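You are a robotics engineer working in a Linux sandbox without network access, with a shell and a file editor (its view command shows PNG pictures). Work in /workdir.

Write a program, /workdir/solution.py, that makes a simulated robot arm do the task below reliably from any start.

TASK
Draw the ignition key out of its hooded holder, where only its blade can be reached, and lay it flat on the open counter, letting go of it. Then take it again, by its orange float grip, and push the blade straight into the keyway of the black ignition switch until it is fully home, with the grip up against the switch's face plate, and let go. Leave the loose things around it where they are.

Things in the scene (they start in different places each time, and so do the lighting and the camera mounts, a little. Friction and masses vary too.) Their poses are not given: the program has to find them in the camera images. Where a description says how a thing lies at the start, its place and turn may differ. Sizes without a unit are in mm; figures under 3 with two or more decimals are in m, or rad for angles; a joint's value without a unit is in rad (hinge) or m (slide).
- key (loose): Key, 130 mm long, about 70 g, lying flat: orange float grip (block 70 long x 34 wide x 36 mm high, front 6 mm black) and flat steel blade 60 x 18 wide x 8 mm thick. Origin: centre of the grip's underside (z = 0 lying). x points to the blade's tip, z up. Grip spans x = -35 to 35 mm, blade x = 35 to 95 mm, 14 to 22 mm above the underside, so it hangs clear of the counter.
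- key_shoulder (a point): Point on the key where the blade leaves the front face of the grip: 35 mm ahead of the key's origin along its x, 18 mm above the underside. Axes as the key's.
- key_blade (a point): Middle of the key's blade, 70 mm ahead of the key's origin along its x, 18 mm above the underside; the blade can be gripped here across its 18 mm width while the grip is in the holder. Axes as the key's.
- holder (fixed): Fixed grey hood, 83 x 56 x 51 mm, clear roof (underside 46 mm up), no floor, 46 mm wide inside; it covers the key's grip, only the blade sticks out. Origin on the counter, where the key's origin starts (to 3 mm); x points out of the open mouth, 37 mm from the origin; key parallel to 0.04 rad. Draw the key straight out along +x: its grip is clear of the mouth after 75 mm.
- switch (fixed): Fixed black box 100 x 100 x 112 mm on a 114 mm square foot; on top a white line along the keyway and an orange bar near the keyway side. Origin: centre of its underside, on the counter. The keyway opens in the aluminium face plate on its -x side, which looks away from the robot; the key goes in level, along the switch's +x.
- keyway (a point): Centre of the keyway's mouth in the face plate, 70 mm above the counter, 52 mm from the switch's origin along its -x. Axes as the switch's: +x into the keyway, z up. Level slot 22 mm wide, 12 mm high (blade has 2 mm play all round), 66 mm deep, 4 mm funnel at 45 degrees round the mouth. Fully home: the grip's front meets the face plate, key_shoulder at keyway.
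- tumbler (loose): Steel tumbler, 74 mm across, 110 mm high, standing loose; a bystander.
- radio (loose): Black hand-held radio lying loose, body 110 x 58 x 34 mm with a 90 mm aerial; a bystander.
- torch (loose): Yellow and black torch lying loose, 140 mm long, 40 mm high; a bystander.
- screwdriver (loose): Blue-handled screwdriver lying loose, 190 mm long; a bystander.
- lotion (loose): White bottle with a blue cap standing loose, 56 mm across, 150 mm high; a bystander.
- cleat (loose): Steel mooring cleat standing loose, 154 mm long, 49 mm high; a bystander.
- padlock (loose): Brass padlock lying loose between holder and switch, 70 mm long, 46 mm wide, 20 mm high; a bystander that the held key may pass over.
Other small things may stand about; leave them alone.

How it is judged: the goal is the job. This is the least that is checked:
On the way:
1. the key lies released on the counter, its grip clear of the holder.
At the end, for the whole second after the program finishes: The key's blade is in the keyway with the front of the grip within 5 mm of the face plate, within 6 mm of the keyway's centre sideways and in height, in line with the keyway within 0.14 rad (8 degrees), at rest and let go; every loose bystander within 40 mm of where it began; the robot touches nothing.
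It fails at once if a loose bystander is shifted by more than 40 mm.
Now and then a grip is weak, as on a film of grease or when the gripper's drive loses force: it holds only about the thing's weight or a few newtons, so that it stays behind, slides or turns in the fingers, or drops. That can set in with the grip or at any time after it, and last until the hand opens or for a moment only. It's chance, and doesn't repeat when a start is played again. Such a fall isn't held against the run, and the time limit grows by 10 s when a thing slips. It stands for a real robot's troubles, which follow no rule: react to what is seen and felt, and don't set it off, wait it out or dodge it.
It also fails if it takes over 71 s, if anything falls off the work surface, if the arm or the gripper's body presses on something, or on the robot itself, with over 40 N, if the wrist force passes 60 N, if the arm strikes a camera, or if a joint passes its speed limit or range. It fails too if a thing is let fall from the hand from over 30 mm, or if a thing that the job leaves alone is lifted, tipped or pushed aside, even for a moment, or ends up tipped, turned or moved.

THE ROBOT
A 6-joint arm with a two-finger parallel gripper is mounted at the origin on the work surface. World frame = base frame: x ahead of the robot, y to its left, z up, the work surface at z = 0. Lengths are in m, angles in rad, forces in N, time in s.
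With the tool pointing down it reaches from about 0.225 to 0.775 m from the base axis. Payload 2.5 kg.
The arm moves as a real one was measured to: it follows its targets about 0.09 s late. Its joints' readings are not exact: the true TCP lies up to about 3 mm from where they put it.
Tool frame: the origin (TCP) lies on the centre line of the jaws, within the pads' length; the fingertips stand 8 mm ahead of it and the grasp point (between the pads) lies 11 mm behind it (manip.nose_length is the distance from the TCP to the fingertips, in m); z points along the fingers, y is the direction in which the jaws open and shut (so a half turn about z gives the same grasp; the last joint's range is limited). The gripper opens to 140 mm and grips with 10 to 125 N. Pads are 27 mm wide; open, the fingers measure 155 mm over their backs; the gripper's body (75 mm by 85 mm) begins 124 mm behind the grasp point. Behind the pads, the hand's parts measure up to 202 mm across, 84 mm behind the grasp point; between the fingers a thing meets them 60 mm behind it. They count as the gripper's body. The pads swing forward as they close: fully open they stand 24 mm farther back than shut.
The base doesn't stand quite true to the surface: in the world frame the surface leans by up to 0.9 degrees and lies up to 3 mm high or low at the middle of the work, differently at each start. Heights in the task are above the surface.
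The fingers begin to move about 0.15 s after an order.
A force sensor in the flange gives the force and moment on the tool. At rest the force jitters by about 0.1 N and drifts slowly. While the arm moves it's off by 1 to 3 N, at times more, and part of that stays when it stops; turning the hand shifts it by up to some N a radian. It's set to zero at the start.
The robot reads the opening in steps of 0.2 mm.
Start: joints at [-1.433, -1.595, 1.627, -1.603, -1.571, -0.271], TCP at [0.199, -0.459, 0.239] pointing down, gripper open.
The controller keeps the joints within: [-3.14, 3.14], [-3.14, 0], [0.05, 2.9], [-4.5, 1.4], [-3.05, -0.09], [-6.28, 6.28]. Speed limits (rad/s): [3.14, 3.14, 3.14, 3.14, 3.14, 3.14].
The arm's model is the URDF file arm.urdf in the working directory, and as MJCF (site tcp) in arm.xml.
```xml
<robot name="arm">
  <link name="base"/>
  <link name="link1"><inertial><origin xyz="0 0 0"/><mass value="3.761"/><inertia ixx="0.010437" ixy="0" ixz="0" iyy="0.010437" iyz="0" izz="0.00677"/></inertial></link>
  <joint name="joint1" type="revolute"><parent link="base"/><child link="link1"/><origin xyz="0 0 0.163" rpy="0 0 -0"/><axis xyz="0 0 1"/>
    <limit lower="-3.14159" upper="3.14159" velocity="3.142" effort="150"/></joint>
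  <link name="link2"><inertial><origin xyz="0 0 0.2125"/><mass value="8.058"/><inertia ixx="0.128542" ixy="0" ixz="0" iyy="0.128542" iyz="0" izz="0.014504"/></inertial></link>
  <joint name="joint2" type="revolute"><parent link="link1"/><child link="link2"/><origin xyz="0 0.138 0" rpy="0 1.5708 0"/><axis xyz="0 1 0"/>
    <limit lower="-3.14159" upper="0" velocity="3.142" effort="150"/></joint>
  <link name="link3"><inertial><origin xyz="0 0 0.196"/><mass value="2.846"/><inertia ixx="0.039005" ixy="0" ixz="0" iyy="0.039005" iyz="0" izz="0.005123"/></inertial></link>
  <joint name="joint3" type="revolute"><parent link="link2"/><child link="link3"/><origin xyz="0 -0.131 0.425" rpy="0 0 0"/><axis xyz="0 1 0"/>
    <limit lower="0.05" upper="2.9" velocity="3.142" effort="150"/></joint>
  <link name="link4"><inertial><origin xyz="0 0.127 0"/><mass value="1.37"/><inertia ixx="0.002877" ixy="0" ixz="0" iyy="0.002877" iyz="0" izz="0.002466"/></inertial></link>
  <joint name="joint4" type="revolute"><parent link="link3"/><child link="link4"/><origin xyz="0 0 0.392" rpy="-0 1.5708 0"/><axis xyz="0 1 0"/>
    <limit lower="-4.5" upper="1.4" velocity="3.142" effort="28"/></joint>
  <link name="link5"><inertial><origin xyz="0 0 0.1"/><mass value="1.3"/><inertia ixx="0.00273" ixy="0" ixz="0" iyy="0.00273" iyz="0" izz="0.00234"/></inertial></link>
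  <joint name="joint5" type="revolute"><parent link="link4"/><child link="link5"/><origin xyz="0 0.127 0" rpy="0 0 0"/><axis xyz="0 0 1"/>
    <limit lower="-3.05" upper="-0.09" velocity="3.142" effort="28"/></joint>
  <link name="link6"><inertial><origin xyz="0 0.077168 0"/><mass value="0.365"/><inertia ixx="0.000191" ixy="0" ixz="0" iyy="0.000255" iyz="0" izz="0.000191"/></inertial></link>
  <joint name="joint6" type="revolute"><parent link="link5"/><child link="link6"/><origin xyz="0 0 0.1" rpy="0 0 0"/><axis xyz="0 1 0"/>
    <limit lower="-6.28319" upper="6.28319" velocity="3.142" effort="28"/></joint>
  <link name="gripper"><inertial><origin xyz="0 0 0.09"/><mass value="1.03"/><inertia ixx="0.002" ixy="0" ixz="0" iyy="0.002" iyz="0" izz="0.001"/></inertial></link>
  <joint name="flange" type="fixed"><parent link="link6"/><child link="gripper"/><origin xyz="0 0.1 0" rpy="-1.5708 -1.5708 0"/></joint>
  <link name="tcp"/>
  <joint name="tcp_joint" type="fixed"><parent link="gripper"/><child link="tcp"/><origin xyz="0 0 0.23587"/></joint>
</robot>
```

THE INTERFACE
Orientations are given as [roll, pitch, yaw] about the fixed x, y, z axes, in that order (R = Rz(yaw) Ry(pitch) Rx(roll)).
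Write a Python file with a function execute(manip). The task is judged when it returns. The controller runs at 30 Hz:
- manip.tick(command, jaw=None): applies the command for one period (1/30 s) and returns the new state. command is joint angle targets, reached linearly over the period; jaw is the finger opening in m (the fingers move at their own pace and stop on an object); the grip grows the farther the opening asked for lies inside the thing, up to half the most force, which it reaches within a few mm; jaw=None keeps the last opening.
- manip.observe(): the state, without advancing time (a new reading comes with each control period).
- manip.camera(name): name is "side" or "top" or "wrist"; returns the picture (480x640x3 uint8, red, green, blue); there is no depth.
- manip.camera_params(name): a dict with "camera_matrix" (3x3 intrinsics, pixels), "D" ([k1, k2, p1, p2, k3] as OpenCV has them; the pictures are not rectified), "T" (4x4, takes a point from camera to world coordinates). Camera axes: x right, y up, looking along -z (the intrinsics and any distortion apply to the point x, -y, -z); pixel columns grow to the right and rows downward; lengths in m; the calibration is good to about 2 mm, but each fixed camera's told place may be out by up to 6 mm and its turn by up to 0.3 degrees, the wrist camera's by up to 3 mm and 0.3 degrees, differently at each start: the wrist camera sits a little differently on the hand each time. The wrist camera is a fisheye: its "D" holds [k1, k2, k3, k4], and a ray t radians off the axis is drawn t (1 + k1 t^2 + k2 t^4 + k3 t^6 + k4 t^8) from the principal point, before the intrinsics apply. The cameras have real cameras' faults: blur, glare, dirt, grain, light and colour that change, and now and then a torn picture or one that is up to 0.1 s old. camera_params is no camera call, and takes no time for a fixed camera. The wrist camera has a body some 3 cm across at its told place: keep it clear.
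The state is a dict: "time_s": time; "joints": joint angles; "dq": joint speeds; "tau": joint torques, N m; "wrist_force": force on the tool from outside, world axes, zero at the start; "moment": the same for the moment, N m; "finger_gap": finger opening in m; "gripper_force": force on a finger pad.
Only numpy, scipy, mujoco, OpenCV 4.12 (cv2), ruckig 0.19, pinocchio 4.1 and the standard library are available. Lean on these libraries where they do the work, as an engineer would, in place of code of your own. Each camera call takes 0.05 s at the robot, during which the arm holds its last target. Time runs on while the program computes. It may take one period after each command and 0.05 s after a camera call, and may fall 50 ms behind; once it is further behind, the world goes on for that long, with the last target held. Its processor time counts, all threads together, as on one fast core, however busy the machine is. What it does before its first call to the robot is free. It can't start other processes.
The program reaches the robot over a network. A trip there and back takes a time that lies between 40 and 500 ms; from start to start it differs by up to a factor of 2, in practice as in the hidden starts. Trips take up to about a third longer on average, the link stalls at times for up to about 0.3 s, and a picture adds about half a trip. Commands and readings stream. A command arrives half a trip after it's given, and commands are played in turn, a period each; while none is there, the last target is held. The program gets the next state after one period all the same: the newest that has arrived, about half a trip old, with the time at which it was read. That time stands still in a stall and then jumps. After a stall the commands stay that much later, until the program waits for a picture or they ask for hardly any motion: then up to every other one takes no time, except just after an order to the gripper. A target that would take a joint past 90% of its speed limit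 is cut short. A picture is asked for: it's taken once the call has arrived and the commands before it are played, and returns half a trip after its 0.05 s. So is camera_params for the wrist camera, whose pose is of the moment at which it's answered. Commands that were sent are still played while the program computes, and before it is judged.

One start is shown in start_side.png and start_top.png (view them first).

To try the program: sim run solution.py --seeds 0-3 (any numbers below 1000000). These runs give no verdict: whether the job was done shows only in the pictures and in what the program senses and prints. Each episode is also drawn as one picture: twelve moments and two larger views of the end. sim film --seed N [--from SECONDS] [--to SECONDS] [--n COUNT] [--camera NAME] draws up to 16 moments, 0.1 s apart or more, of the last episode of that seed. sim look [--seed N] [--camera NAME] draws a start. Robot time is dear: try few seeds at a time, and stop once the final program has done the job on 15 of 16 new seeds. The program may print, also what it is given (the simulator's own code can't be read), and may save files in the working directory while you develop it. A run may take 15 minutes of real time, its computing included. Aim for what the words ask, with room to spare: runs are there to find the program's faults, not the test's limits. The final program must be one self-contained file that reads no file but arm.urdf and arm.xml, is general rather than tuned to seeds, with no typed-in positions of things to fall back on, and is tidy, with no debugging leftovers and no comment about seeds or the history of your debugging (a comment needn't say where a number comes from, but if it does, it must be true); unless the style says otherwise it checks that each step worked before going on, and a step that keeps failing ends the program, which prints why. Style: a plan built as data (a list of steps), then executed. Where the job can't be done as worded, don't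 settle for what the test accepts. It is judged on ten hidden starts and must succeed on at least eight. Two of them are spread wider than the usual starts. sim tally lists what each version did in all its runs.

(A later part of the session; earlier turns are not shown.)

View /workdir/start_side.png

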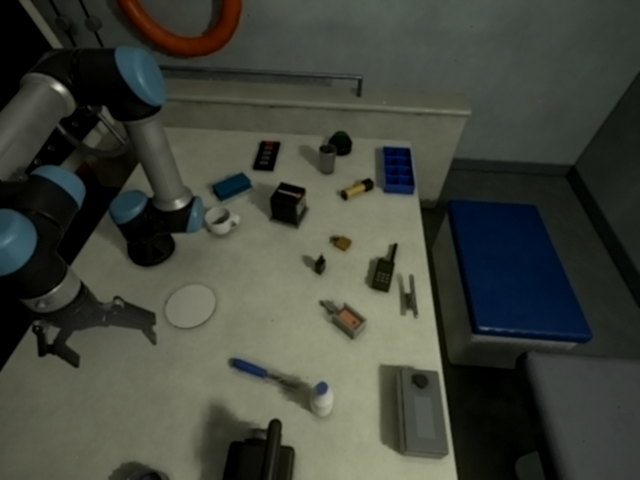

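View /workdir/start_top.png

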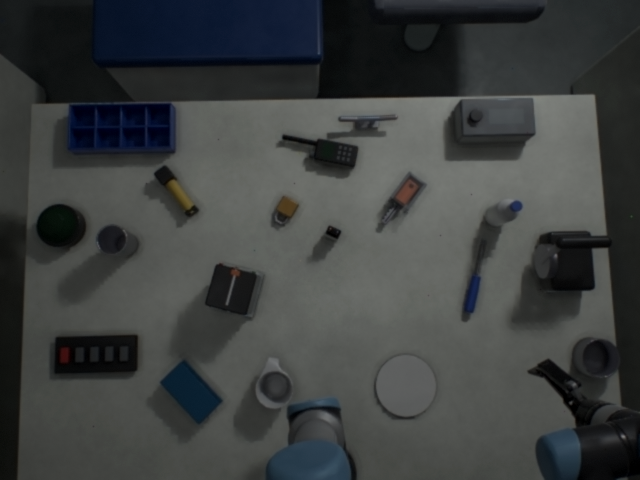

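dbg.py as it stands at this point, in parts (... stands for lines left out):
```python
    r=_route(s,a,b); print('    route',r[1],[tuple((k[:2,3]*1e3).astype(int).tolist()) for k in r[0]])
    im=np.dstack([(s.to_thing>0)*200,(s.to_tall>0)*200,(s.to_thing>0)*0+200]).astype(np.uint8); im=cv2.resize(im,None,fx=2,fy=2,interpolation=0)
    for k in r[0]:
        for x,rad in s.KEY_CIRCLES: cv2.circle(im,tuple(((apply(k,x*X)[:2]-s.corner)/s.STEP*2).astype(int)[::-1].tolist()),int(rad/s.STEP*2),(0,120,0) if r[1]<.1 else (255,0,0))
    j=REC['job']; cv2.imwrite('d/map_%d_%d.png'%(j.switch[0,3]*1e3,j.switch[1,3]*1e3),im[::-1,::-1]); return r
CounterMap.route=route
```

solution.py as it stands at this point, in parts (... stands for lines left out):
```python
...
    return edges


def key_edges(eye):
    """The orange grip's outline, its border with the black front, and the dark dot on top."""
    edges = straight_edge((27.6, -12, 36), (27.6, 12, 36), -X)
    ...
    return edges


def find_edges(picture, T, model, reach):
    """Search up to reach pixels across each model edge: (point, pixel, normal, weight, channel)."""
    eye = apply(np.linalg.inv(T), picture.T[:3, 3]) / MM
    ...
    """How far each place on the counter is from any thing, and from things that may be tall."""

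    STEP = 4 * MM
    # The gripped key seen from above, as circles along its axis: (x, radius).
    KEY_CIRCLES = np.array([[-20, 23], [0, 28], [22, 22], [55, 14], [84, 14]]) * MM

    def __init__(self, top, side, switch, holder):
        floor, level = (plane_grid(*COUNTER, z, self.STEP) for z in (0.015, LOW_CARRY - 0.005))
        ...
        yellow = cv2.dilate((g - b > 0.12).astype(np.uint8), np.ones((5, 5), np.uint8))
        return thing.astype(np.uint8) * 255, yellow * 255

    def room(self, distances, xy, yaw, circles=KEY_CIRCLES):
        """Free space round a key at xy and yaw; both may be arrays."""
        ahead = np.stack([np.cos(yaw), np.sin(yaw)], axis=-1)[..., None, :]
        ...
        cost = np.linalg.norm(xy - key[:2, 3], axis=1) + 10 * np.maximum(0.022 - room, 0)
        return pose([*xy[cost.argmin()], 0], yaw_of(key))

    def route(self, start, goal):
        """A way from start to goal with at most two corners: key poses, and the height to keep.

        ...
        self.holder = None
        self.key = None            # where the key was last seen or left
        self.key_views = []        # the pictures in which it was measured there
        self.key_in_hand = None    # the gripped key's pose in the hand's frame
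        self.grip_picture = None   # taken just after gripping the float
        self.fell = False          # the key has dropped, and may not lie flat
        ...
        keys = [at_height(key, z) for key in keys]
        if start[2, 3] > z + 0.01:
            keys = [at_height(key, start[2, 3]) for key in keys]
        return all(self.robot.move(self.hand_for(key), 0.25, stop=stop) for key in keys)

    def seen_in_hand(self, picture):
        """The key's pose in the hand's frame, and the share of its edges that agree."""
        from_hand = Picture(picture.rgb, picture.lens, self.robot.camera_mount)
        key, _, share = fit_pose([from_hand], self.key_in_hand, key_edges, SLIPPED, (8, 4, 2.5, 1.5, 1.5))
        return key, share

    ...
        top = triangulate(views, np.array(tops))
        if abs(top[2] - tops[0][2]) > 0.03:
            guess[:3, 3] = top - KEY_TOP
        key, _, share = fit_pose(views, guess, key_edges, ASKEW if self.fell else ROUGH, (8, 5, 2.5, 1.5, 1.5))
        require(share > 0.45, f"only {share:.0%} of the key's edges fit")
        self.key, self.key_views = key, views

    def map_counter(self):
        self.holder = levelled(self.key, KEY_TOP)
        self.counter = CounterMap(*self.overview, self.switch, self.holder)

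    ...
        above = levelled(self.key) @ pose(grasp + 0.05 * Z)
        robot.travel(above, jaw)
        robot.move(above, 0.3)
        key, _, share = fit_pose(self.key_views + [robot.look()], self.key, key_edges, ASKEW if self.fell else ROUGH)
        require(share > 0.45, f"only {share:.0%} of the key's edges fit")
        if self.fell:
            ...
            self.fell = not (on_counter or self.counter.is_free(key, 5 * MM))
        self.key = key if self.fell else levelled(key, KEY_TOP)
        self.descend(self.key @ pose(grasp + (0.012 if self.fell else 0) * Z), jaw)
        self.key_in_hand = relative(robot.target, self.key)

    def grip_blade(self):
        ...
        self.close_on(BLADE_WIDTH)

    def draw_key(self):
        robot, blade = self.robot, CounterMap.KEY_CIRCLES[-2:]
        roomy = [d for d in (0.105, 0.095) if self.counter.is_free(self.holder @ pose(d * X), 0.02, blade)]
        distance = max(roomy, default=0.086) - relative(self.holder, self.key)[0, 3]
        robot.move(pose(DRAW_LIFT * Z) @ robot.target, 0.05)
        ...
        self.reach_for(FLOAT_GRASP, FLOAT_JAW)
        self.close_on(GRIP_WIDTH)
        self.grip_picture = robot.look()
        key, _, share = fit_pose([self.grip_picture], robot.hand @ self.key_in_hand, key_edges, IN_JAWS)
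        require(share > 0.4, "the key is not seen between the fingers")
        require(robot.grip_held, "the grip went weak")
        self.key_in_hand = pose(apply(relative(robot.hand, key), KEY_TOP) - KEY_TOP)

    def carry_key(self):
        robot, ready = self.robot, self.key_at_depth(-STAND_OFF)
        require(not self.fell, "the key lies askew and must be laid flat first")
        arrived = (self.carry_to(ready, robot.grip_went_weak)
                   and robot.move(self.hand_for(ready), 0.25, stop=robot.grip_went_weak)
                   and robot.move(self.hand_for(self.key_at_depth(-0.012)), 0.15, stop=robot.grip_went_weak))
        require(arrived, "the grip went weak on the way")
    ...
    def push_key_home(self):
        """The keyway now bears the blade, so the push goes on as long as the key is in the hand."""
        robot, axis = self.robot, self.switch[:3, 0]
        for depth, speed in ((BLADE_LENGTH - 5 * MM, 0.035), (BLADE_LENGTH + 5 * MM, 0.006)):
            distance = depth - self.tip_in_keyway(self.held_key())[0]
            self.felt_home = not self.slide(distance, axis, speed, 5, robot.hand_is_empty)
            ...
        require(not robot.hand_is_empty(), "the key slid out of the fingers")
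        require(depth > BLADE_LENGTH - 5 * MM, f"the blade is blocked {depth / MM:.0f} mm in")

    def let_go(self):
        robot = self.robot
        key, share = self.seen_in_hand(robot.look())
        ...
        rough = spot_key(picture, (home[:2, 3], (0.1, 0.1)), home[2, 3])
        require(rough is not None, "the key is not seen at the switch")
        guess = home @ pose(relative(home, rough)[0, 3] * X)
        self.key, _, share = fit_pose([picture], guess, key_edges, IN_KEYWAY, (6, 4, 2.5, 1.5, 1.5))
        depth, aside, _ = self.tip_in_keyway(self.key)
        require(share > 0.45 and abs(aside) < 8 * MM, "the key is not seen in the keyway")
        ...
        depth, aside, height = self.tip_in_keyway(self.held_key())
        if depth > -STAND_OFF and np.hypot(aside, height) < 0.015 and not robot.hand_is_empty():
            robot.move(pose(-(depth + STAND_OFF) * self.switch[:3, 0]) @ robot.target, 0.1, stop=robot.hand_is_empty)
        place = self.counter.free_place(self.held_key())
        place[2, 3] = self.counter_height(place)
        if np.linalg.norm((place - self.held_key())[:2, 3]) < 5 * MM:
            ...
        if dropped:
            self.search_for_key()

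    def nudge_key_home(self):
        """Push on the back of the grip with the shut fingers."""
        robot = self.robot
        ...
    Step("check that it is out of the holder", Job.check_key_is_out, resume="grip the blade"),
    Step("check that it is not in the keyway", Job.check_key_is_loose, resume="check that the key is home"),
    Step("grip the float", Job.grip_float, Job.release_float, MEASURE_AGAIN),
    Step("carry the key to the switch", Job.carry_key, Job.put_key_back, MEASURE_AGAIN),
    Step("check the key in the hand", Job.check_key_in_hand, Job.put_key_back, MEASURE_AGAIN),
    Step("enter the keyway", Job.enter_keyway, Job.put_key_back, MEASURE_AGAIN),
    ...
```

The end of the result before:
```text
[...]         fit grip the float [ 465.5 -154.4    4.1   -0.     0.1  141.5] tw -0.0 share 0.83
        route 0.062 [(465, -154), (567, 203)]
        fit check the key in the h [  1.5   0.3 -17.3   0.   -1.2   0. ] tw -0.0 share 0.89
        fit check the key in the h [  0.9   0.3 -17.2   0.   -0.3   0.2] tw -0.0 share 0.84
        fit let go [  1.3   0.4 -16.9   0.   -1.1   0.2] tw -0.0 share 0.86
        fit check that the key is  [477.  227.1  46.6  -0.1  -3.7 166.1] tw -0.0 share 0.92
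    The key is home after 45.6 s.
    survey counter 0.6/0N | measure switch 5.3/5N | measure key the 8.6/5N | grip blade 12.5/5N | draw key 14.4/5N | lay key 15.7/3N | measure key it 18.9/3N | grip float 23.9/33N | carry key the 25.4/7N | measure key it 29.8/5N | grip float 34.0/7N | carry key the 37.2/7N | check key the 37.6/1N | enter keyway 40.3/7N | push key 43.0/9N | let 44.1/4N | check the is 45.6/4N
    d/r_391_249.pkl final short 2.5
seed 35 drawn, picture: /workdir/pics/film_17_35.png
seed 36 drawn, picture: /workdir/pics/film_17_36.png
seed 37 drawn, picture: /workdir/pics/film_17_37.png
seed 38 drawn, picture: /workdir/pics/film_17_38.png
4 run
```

```bash
cd /workdir; cat > t12.py <<'E'
from solution import *
import pickle,glob
np.set_printoptions(precision=1,suppress=True,linewidth=200)
class M:
    def observe(s): return {'joints':np.zeros(6),'finger_gap':0}
    def camera_params(s,n): return {'T':np.eye(4)}
a=Robot(M())
pics,log,K,S,Hd=pickle.load(open('d/r_516_160.pkl','rb'))
L=[l for l in log if l[0].startswith('push')]
for t,q,s in L[::7]: print('%.2f'%s['time_s'],1e3*relative(S,a.forward(q))[:3,3],1e3*relative(S,a.forward(s['joints']))[:3,3],S[:3,:3].T@(s['wrist_force']-L[0][2]['wrist_force']))
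for f in sorted(glob.glob('d/r_*')):
    log=pickle.load(open(f,'rb'))[1]; print(f,sorted({(round(s['finger_gap']*1e3,1),int(s['gripper_force'])) for t,q,s in log if t.startswith('check the key in')}))
pics=pickle.load(open('d/r_561_201.pkl','rb'))[0]
ims=[cv2.resize(p[2][170:310,240:380,::-1],None,fx=3,fy=3,interpolation=cv2.INTER_CUBIC) for p in pics[14:18]+pics[-4:]]
cv2.imwrite('m.png',np.vstack([np.hstack(ims[:4]),np.hstack(ims[4:])]))
E
python3 t12.py
```

View /workdir/m.png

```text
38.89 [-139.9    0.7   68. ] [-140.8    0.7   67.9] [0. 0. 0.]
39.12 [-132.4    0.7   68. ] [-137.9    0.8   67.9] [-0.6  0.4  0.2]
39.36 [-124.2    0.7   68. ] [-129.7    0.7   67.9] [-0.8  0.2 -0.3]
39.58 [-116.1    0.7   68. ] [-121.8    0.7   67.9] [0.3 0.7 0.2]
39.83 [-107.9    0.7   68. ] [-113.3    0.7   67.9] [-0.8  0.4  0.1]
40.06 [-99.7   0.7  68. ] [-105.2    0.7   67.9] [-0.6  0.6 -0.2]
40.29 [-92.1   0.7  68. ] [-97.    0.7  67.9] [-0.4 -0.3  0.1]
40.52 [-91.1   0.7  68. ] [-91.9   0.7  68. ] [-0.3  0.  -0.2]
40.76 [-89.7   0.7  68. ] [-90.6   0.7  67.9] [-0.5  0.4 -0. ]
40.99 [-88.3   0.7  68. ] [-89.2   0.7  67.9] [-0.3  0.2  0.2]
41.22 [-86.9   0.7  68. ] [-87.9   0.7  67.9] [-0.5  0.3  0.1]
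41.46 [-85.8   0.7  68. ] [-87.1   0.8  68.2] [-8.   0.  -1.5]
41.68 [-87.2   0.8  68.1] [-87.3   0.8  68.3] [-2.7  0.2  0.2]
41.92 [-87.2   0.3  66.7] [-87.3   0.8  68.1] [-1.8  0.3  0.1]
42.16 [-87.1   0.3  66.7] [-87.3   0.4  67. ] [-0.1  1.   4.9]
42.38 [-86.    0.3  66.7] [-87.2   0.4  67.2] [-4.4  0.7  3.8]
42.61 [-87.2   0.4  67.1] [-87.3   0.5  67.4] [-1.4  0.3  3.5]
42.86 [-87.2   0.5  68.6] [-87.3   0.5  67.3] [-0.6  0.5  3.2]
43.09 [-87.2   0.5  68.6] [-87.3   0.6  68.6] [-1.7  0.1 -0.4]
43.32 [-85.9   0.5  68.6] [-87.2   0.6  68.7] [-5.1 -0.1 -0.9]
43.56 [-87.2   0.6  68.7] [-87.2   0.6  69.1] [-6.4  0.1 -0.3]
43.79 [-87.2   0.3  68.2] [-87.4   0.6  68.8] [-1.7  0.3  0.3]
44.02 [-87.2  -0.   67.4] [-87.3   0.1  67.6] [-1.2  0.5  2.5]
44.26 [-86.1  -0.   67.4] [-87.3   0.1  67.6] [-2.9  0.7  2.7]
44.49 [-87.2   0.1  67.7] [-87.2   0.2  68. ] [-9.4  0.4 -0.1]
44.73 [-87.2   0.1  67.8] [-87.4   0.2  67.9] [-1.3  0.5  2.1]
44.96 [-87.2   0.4  69.2] [-87.3   0.3  68.9] [-1.3 -0.  -0.1]
45.18 [-86.7   0.4  69.2] [-87.4   0.4  69.2] [-2.1 -0.1 -0.2]
45.42 [-87.1   0.4  69.3] [-87.2   0.4  69.5] [-9.9  0.1 -2.1]
45.66 [-87.3   0.4  69.3] [-87.4   0.4  69.3] [-2.1  0.2  0.2]
d/r_391_249.pkl [(31.6, 62)]
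d/r_396_302.pkl [(31.6, 62)]
d/r_425_135.pkl [(31.6, 62)]
d/r_425_205.pkl [(31.6, 61)]
d/r_444_200.pkl [(31.5, 62)]
d/r_485_240.pkl [(31.6, 61)]
d/r_509_176.pkl [(31.6, 62)]
d/r_516_160.pkl [(31.8, 62)]
d/r_560_201.pkl []
d/r_561_201.pkl [(33.8, 62)]
```

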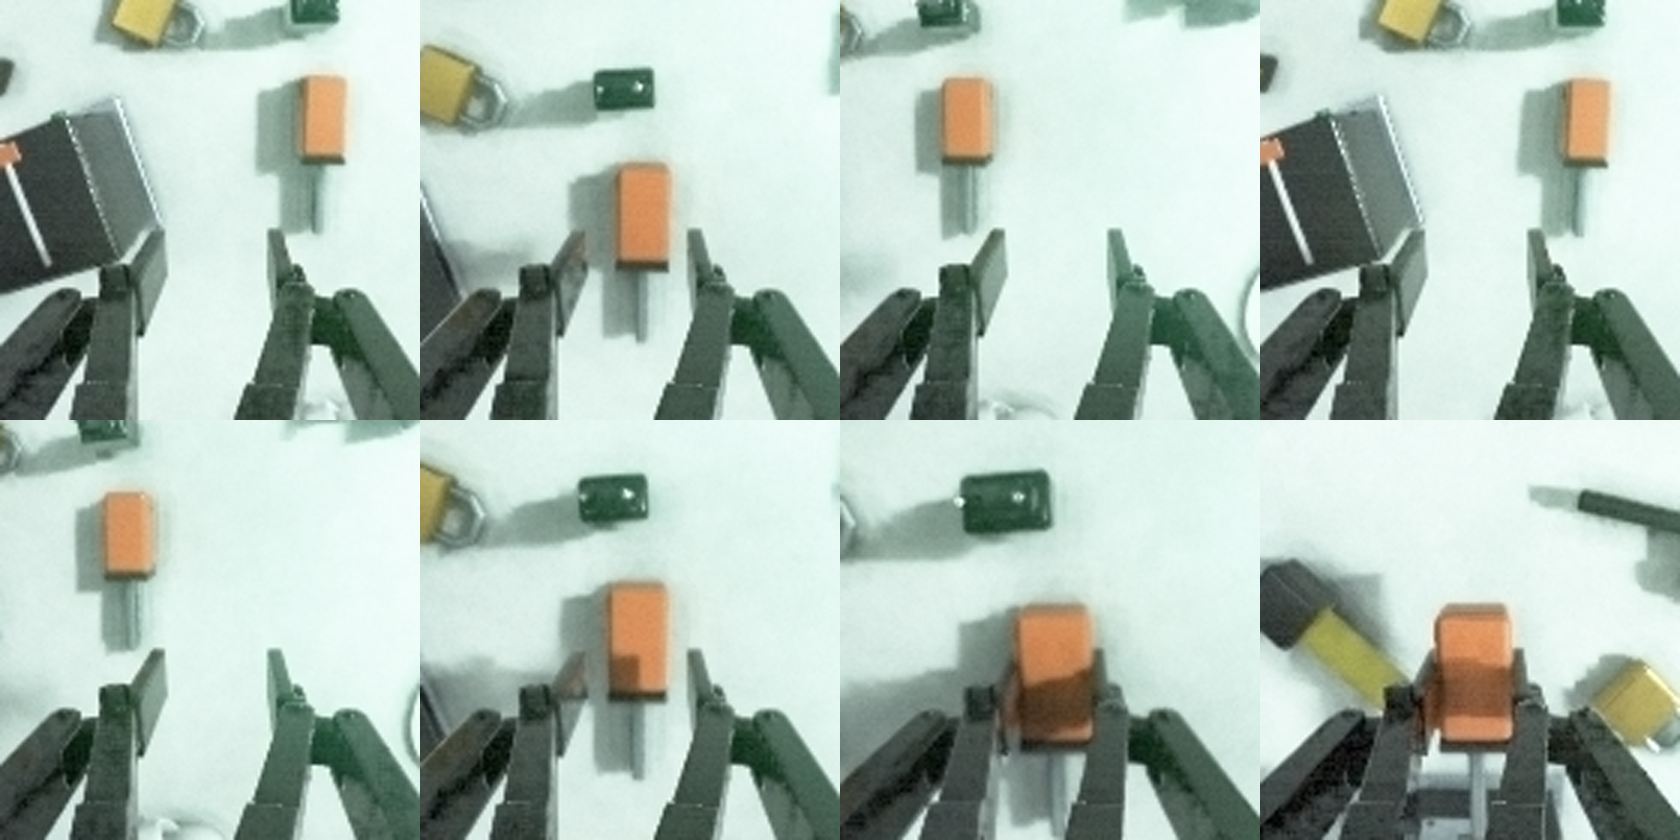

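```bash
cd /workdir; cat > ed6.py <<'E'
exec(open('edlib.py').read())
between('def key_edges(eye)','def find_edges','''def bare_key_edges(eye):
    """The orange grip's outline and its border with the black front."""
    edges = straight_edge((27.6, -12, 36), (27.6, 12, 36), -X)
    for a, b, out, faces in silhouette(eye, (-34.7, -16.8, 0), (31, 16.8, 36), 3.5, 3):
        if faces[0] <= 0 and faces[2] != 0:
            edges += straight_edge(a, b, -out, ORANGE)
    return edges


def key_edges(eye):
    """The same and the dark dot, for a key that lies right side up."""
    ring = [np.cos(angle) * X + np.sin(angle) * Y for angle in np.arange(16) * np.pi / 8]
    return bare_key_edges(eye) + [([-20.6, 0, 36.2] + 5.4 * out, np.cross(Z, out), out, LIGHT) for out in ring]


''')
rep('''    # The gripped key seen from above, as circles along its axis: (x, radius).
    KEY_CIRCLES = np.array([[-20, 23], [0, 28], [22, 22], [55, 14], [84, 14]]) * MM
''','''    # Shapes seen from above, as circles in the key's frame: (x, y, radius).
    BLADE = np.array([[55, 0, 14], [84, 0, 14]]) * MM
    GRIPPED_KEY = np.vstack([np.array([[-20, 0, 23], [0, 0, 28], [22, 0, 22]]) * MM, BLADE])
    LEANING_HAND = np.array([[0, 55, 30], [0, 110, 40], [0, 170, 40]]) * MM
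''')
between('    def room(self','    def route(self','''    def room(self, distances, xy, yaw, circles=GRIPPED_KEY):
        """Free space round a key at xy and yaw; both may be arrays."""
        ahead = np.stack([np.cos(yaw), np.sin(yaw)], axis=-1)[..., None, :]
        centres = xy[..., None, :] + circles[:, :1] * ahead + circles[:, 1:2] * ahead[..., ::-1] * [-1, 1]
        cells = np.rint((centres - self.corner) / self.STEP).astype(int)
        i, j = np.moveaxis(np.clip(cells, 0, np.subtract(distances.shape, 1)), -1, 0)
        return np.min(distances[i, j] - circles[:, 2], axis=-1)

    def is_free(self, key, margin, circles=GRIPPED_KEY):
        return self.room(self.to_thing, key[:2, 3], yaw_of(key), circles) > margin

    def free_place(self, near, yaw, circles=GRIPPED_KEY):
        """The nearest place with room for a shape: what it costs to use, and the key's pose there."""
        xy = within_reach(plane_grid(near[:2, 3], (0.3, 0.3), 0, 0.01))
        room = self.room(self.to_thing, xy, yaw, circles)
        cost = np.linalg.norm(xy - near[:2, 3], axis=1) + 30 * np.maximum(0.022 - room, 0)
        return cost.min(), pose([*xy[cost.argmin()], 0], yaw)

''')
rep('''        robot, blade = self.robot, CounterMap.KEY_CIRCLES[-2:]
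        roomy = [d for d in (0.105, 0.095) if self.counter.is_free(self.holder @ pose(d * X), 0.02, blade)]''','''        robot, counter = self.robot, self.counter
        roomy = [d for d in (0.105, 0.095) if counter.is_free(self.holder @ pose(d * X), 0.02, counter.BLADE)]''')
rep("place = self.counter.free_place(self.held_key())","_, place = self.counter.free_place(self.held_key(), yaw_of(self.held_key()))")
rep('''IN_JAWS =''','''ON_COUNTER = (8 * MM, 8 * MM, 0.5 * MM, 0.1, 0.006, 0.006)
IN_JAWS =''')
rep('''        self.key_in_hand = None ''','''        self.key_model = key_edges
        self.key_in_hand = None ''')
rep('''    def seen_in_hand(self''','''    def fit_key(self, views, guess):
        """Set self.key from pictures. After a fall, also see which side is up and if it lies level."""
        reaches = (8, 5, 2.5, 1.5, 1.5)
        if self.fell:
            dotted, bare = (fit_pose(views, guess, model, ASKEW, reaches) for model in (key_edges, bare_key_edges))
            self.key_model = key_edges if dotted[2] > bare[2] - 0.15 else bare_key_edges
            key, _, share = dotted if self.key_model is key_edges else bare
            level = abs(key[2, 3] - self.counter_height(key)) < 4 * MM and key[2, 2] > np.cos(0.08)
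            if level or self.counter.is_free(key, 0):
                guess, self.fell = at_height(levelled(key, KEY_TOP), self.counter_height(key)), False
        if not self.fell:
            spread = ROUGH if self.key_model is key_edges else ON_COUNTER
            key, _, share = fit_pose(views, guess, self.key_model, spread, reaches)
            key = levelled(key, KEY_TOP)
        require(share > 0.45, f"only {share:.0%} of the key's edges fit")
        self.key, self.key_views = key, views

    def seen_in_hand(self''')
rep("fit_pose([from_hand], self.key_in_hand, key_edges,","fit_pose([from_hand], self.key_in_hand, self.key_model,")
rep("robot.hand @ self.key_in_hand, key_edges, IN_JAWS","robot.hand @ self.key_in_hand, self.key_model, IN_JAWS")
rep("guess, key_edges, IN_KEYWAY","guess, self.key_model, IN_KEYWAY")
between("        key, _, share = fit_pose(views, guess, key_edges, ASKEW if","    def map_counter","        self.fit_key(views, guess)\n\n")
rep("self.holder = levelled(self.key, KEY_TOP)","self.holder = self.key")
between("        key, _, share = fit_pose(self.key_views + [robot.look()]","        self.key_in_hand = relative(robot.target","""        self.fit_key(self.key_views + [robot.look()], self.key)
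        # A key that may have to be turned over, or that rests on something, is gripped higher up.
        lies_well = self.key_model is key_edges and not self.fell
        self.descend(self.key @ pose(grasp + (0 if lies_well else 0.012) * Z), jaw)
""")
rep('''    def carry_key(self):
        robot, ready = self.robot, self.key_at_depth(-STAND_OFF)
        require(not self.fell, "the key lies askew and must be laid flat first")
''','''    def check_blade_is_flat(self):
        """The grip is 2 mm higher than wide, so the opening tells if the key is on its side."""
        state = self.robot.state
        width = state["finger_gap"] + PAD_GIVE * state["gripper_force"]
        require(width < (GRIP_WIDTH + GRIP_HEIGHT) / 2, "the key is on its side")

    def carry_key(self):
        robot, ready = self.robot, self.key_at_depth(-STAND_OFF)
        require(not self.fell, "the key lies askew and must be laid flat first")
''')
rep('''SAG = ''','''PAD_GIVE = 0.036 * MM             # loss of opening per N on a pad
CARRY_SPEED = 0.2
ROLL_OVER = 1.0                   # a key tilted so far off its side falls flat when let go
SAG = ''')
rep("self.hand_for(key), 0.25, stop=stop","self.hand_for(key), CARRY_SPEED, stop=stop")
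rep("self.hand_for(ready), 0.25,","self.hand_for(ready), CARRY_SPEED,")
between("        for depth, speed in ((BLADE_LENGTH - 5 * MM, 0.035)","    def let_go(self)",'''        to_go = BLADE_LENGTH - self.tip_in_keyway(self.held_key())[0]
        require(self.slide(to_go - 5 * MM, axis, 0.035, 5, robot.hand_is_empty), "the blade jams in the keyway")
        robot.zero_force()
        met_plate = robot.feel(pose(10 * MM * axis) @ robot.target, 0.006, 5, robot.hand_is_empty)
        require(not robot.hand_is_empty(), "the key slid out of the fingers")
        self.felt_home = bool(met_plate)

''')
rep('''    def nudge_key_home(self):''','''    def roll_key_flat(self):
        """Lean the hand over on free counter, stand the key on its edge and let it tip flat."""
        robot, counter, yaw = self.robot, self.counter, yaw_of(self.switch)
        options = []
        for side in (-1, 1):
            shape = np.vstack([counter.GRIPPED_KEY, counter.LEANING_HAND * [1, side, 1]])
            options.append((*counter.free_place(self.held_key(), yaw, shape), side))
        _, place, side = min(options, key=lambda option: option[0])
        place[2, 3] = self.counter_height(place)
        middle = (GRIP_HEIGHT * np.sin(ROLL_OVER) + GRIP_WIDTH * np.cos(ROLL_OVER)) / 2
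        on_edge = place @ pose(middle * Z, roll=-side * ROLL_OVER) @ pose(-GRIP_WIDTH / 2 * Z)
        over = self.hand_for(pose(8 * MM * Z) @ on_edge)
        if self.carry_to(place, robot.grip_went_weak) and robot.move(over, 0.25, stop=robot.grip_went_weak):
            robot.settle()
            robot.zero_force()
            robot.feel(pose(-13 * MM * Z) @ over, 0.01, 3)
            robot.set_jaw(GRIP_HEIGHT + 5 * MM)
            robot.move(robot.target @ pose(0.05 * Z), 0.08)
            self.key, self.fell = place, True
        else:
            robot.move(levelled(robot.target), 0.25)
            self.put_key_back()

    def nudge_key_home(self):''')
rep('''    Step("carry the key to the switch"''','''    Step("check that the blade is flat", Job.check_blade_is_flat, Job.roll_key_flat, MEASURE_AGAIN),
    Step("carry the key to the switch"''')
done()
E
python3 ed6.py; sed -i 's/for x,rad in s.KEY_CIRCLES/for x,_,rad in s.GRIPPED_KEY/' dbg.py
cat > side.py <<'E'
# put the key on its side with the roll manoeuvre itself, then let the program recover
_c=Job.check_blade_is_flat; N=[0]
def fake(job):
    N[0]+=1
    if N[0]==1: raise StepFailed('EMU roll')
    _c(job)
_rf=Job.reach_for
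def rf(job,grasp,jaw): _rf(job,grasp+(0.012*Z if N[0]==0 and grasp is FLOAT_GRASP else 0),jaw)
Job.reach_for=rf
i=[s.name for s in PLAN].index('check that the blade is flat'); s=PLAN[i]; PLAN[i]=_wrap(Step(s.name,fake,s.remedy,s.resume))
E
cat solution.py dbg.py side.py > dev.py; sim run dev.py --seeds 39-40
```

```text
seed 39: stopped at 71.00 s: out of time (71.0 s, 0.39 s of it while the program computed)
  peaks (forces smoothed over 0.04 s; joint_speed as a share of its limit): {'wrist_N': 19.8, 'joint_speed': 0.56}
  printed:
        fit measure the switch [ 449.3  249.5    3.5   -0.5    0.5 -174.5] tw 8.4 share 0.98
        fit measure the key in the [ 533.1 -124.6    0.2   -0.1    0.   155.2] tw 0.0 share 0.88
        fit grip the blade [ 532.8 -125.1    0.8    0.1   -0.   154.9] tw 0.0 share 0.77
        fit measure the key where  [437.7 -80.3   0.   -0.1  -0.  154.3] tw 0.0 share 0.97
        fit grip the float [437.2 -81.2  -0.3  -0.2  -0.  156. ] tw 0.0 share 0.98
        fit grip the float [437.1 -82.6   0.1   0.    0.1 155.9] tw 0.0 share 0.91
    22.6 s, check that the blade is flat: EMU roll
        route 0.062 [(436, -82), (436, -82)]
        fit measure the key where  [ 435.5  -77.5   -3.3    2.1   -1.5 -173.8] tw -0.0 share 0.47
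        fit measure the key where  [ 436.6  -69.5   -1.4    0.4   -0.2 -172.9] tw -0.0 share 1.00
        fit measure the key where  [ 436.9  -68.4    0.9    0.1    0.  -172.8] tw -0.0 share 1.00
        fit grip the float [ 437.3  -68.     0.7    0.4    0.1 -172.4] tw -0.0 share 0.98
        fit grip the float [ 438.4  -69.3    1.2    0.1    0.1 -172.1] tw -0.0 share 0.83
        route 0.062 [(437, -69), (627, 170), (629, 266)]
        fit check the key in the h [ -0.2   1.4 -29.1  -0.   -0.4   0.2] tw -0.0 share 0.98
        fit check the key in the h [  0.5   1.3 -29.4   0.   -0.7   0.3] tw -0.0 share 0.88
    The blade met the face plate: trying beside it.
    The blade met the face plate: trying beside it.
    The blade met the face plate: trying beside it.
    The blade met the face plate: trying beside it.
    The blade met the face plate: trying beside it.
    49.6 s, enter the keyway: the blade does not find the keyway
        route 0.062 [(629, 272), (629, 312)]
        fit measure the key where  [ 627.8  311.7    3.9   -0.1    0.  -176.9] tw 0.0 share 1.00
        fit grip the float [ 627.5  312.3    3.9   -0.    -0.  -177. ] tw 0.0 share 0.96
        fit grip the float [ 628.3  311.1    4.4   -0.     0.1 -176.7] tw -0.0 share 0.98
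    60.2 s, check that the blade is flat: the key is on its side
        route 0.062 [(627, 311), (597, 371)]
        fit measure the key where  [ 598.8  357.3    8.2   -1.     0.4 -176. ] tw 0.0 share 0.86
        fit measure the key where  [ 601.2  356.4    4.    -1.9    6.3 -175.3] tw 0.0 share 1.00
        fit measure the key where  [ 598.6  356.6    8.1    0.1    0.  -176. ] tw 0.0 share 0.94
        fit grip the float [ 598.6  356.2    7.1    0.    -0.  -175.8] tw 0.0 share 0.98
    survey counter 0.5/0N | measure switch 5.3/5N | measure key the 7.7/4N | grip blade 11.7/7N | draw key 13.5/6N | lay key 15.3/12N | measure key it 18.5/5N | grip float 22.6/18N | measure key it 32.5/4N | grip float 36.8/10N | carry key the 40.9/12N | check key the 41.3/2N | enter keyway 49.6/10N | measure key it 56.1/4N | grip float 60.2/5N | measure key it 69.0/5N | grip float 71.0/4N
    d/r_448_248.pkl final short 72.4
seed 40: ran (61.62 s, 0.42 s of it while the program computed)
  peaks (forces smoothed over 0.04 s; joint_speed as a share of its limit): {'wrist_N': 16.94, 'joint_speed': 0.63}
  printed:
        fit measure the switch [379.2 328.1   0.5  -0.1   0.2 166.2] tw 6.2 share 0.97
        fit measure the key in the [ 624.8 -252.3    2.2    0.     0.   110.2] tw 0.0 share 0.73
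        fit grip the blade [ 624.4 -252.6    1.4    0.1    0.1  109.5] tw 0.0 share 0.73
        fit measure the key where  [ 589.9 -153.2    2.    -0.1    0.   111.3] tw 0.0 share 0.88
        fit grip the float [ 589.6 -153.3    0.6   -0.1    0.1  110.6] tw 0.0 share 0.89
        fit grip the float [ 591.9 -152.4    1.    -0.     0.   110.7] tw -0.0 share 0.88
    22.0 s, check that the blade is flat: EMU roll
        route 0.062 [(591, -152), (531, -102)]
        fit measure the key where  [ 532.7 -113.3   35.8    1.7   -0.8  167.7] tw 0.0 share 0.47
        fit measure the key where  [ 526.  -110.2    2.6   -1.1   -7.1  166.4] tw 0.0 share 0.92
        fit measure the key where  [ 529.6 -112.3    1.8   -0.1   -0.   164. ] tw 0.0 share 0.94
        fit grip the float [ 529.9 -112.5    1.7   -0.1    0.   165.4] tw 0.0 share 0.92
        fit grip the float [ 530.6 -111.7    2.2    0.     0.1  165.5] tw -0.0 share 1.00
    36.3 s, check that the blade is flat: the key is on its side
        route 0.062 [(530, -111), (520, -111)]
        fit measure the key where  [ 518.4 -120.1   -0.7   -3.     3.2  166.9] tw 0.0 share 0.94
        fit measure the key where  [ 512.9 -119.     1.1   -8.4   -7.1  166.5] tw -0.0 share 0.98
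        fit measure the key where  [ 516.2 -121.4   -0.1   -0.2    0.   167.1] tw 0.0 share 0.92
        fit grip the float [ 515.9 -122.1    1.6   -0.1   -0.1  167.2] tw -0.0 share 0.91
        fit grip the float [ 516.3 -119.3    1.9    0.     0.1  167.2] tw 0.0 share 0.94
        route 0.062 [(516, -119), (466, -39), (555, 284)]
        fit check the key in the h [  1.4  -2.4 -15.3  -0.   -2.2  -0.4] tw 0.0 share 0.86
        fit check the key in the h [  1.3  -3.1 -16.9   0.   -0.5  -0. ] tw 0.0 share 0.94
        fit let go [  1.   -2.9 -16.   -0.   -1.4   0. ] tw -0.0 share 0.83
        fit check that the key is  [465.9 308.5  47.7   0.   -3.7 166.2] tw -0.0 share 0.88
    The key is home after 60.2 s.
    survey counter 0.5/0N | measure switch 5.2/5N | measure key the 8.2/4N | grip blade 11.9/3N | draw key 13.8/5N | lay key 15.2/7N | measure key it 18.0/4N | grip float 22.0/6N | measure key it 32.1/5N | grip float 36.3/12N | measure key it 44.6/5N | grip float 48.9/7N | carry key the 53.0/7N | check key the 53.4/2N | enter keyway 55.0/1N | push key 57.6/9N | let 58.6/3N | check the is 60.2/4N
    d/r_378_328.pkl final short 3.5
seed 39 drawn, picture: /workdir/pics/film_19_39.png
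seed 40 drawn, picture: /workdir/pics/film_19_40.png
2 run
```

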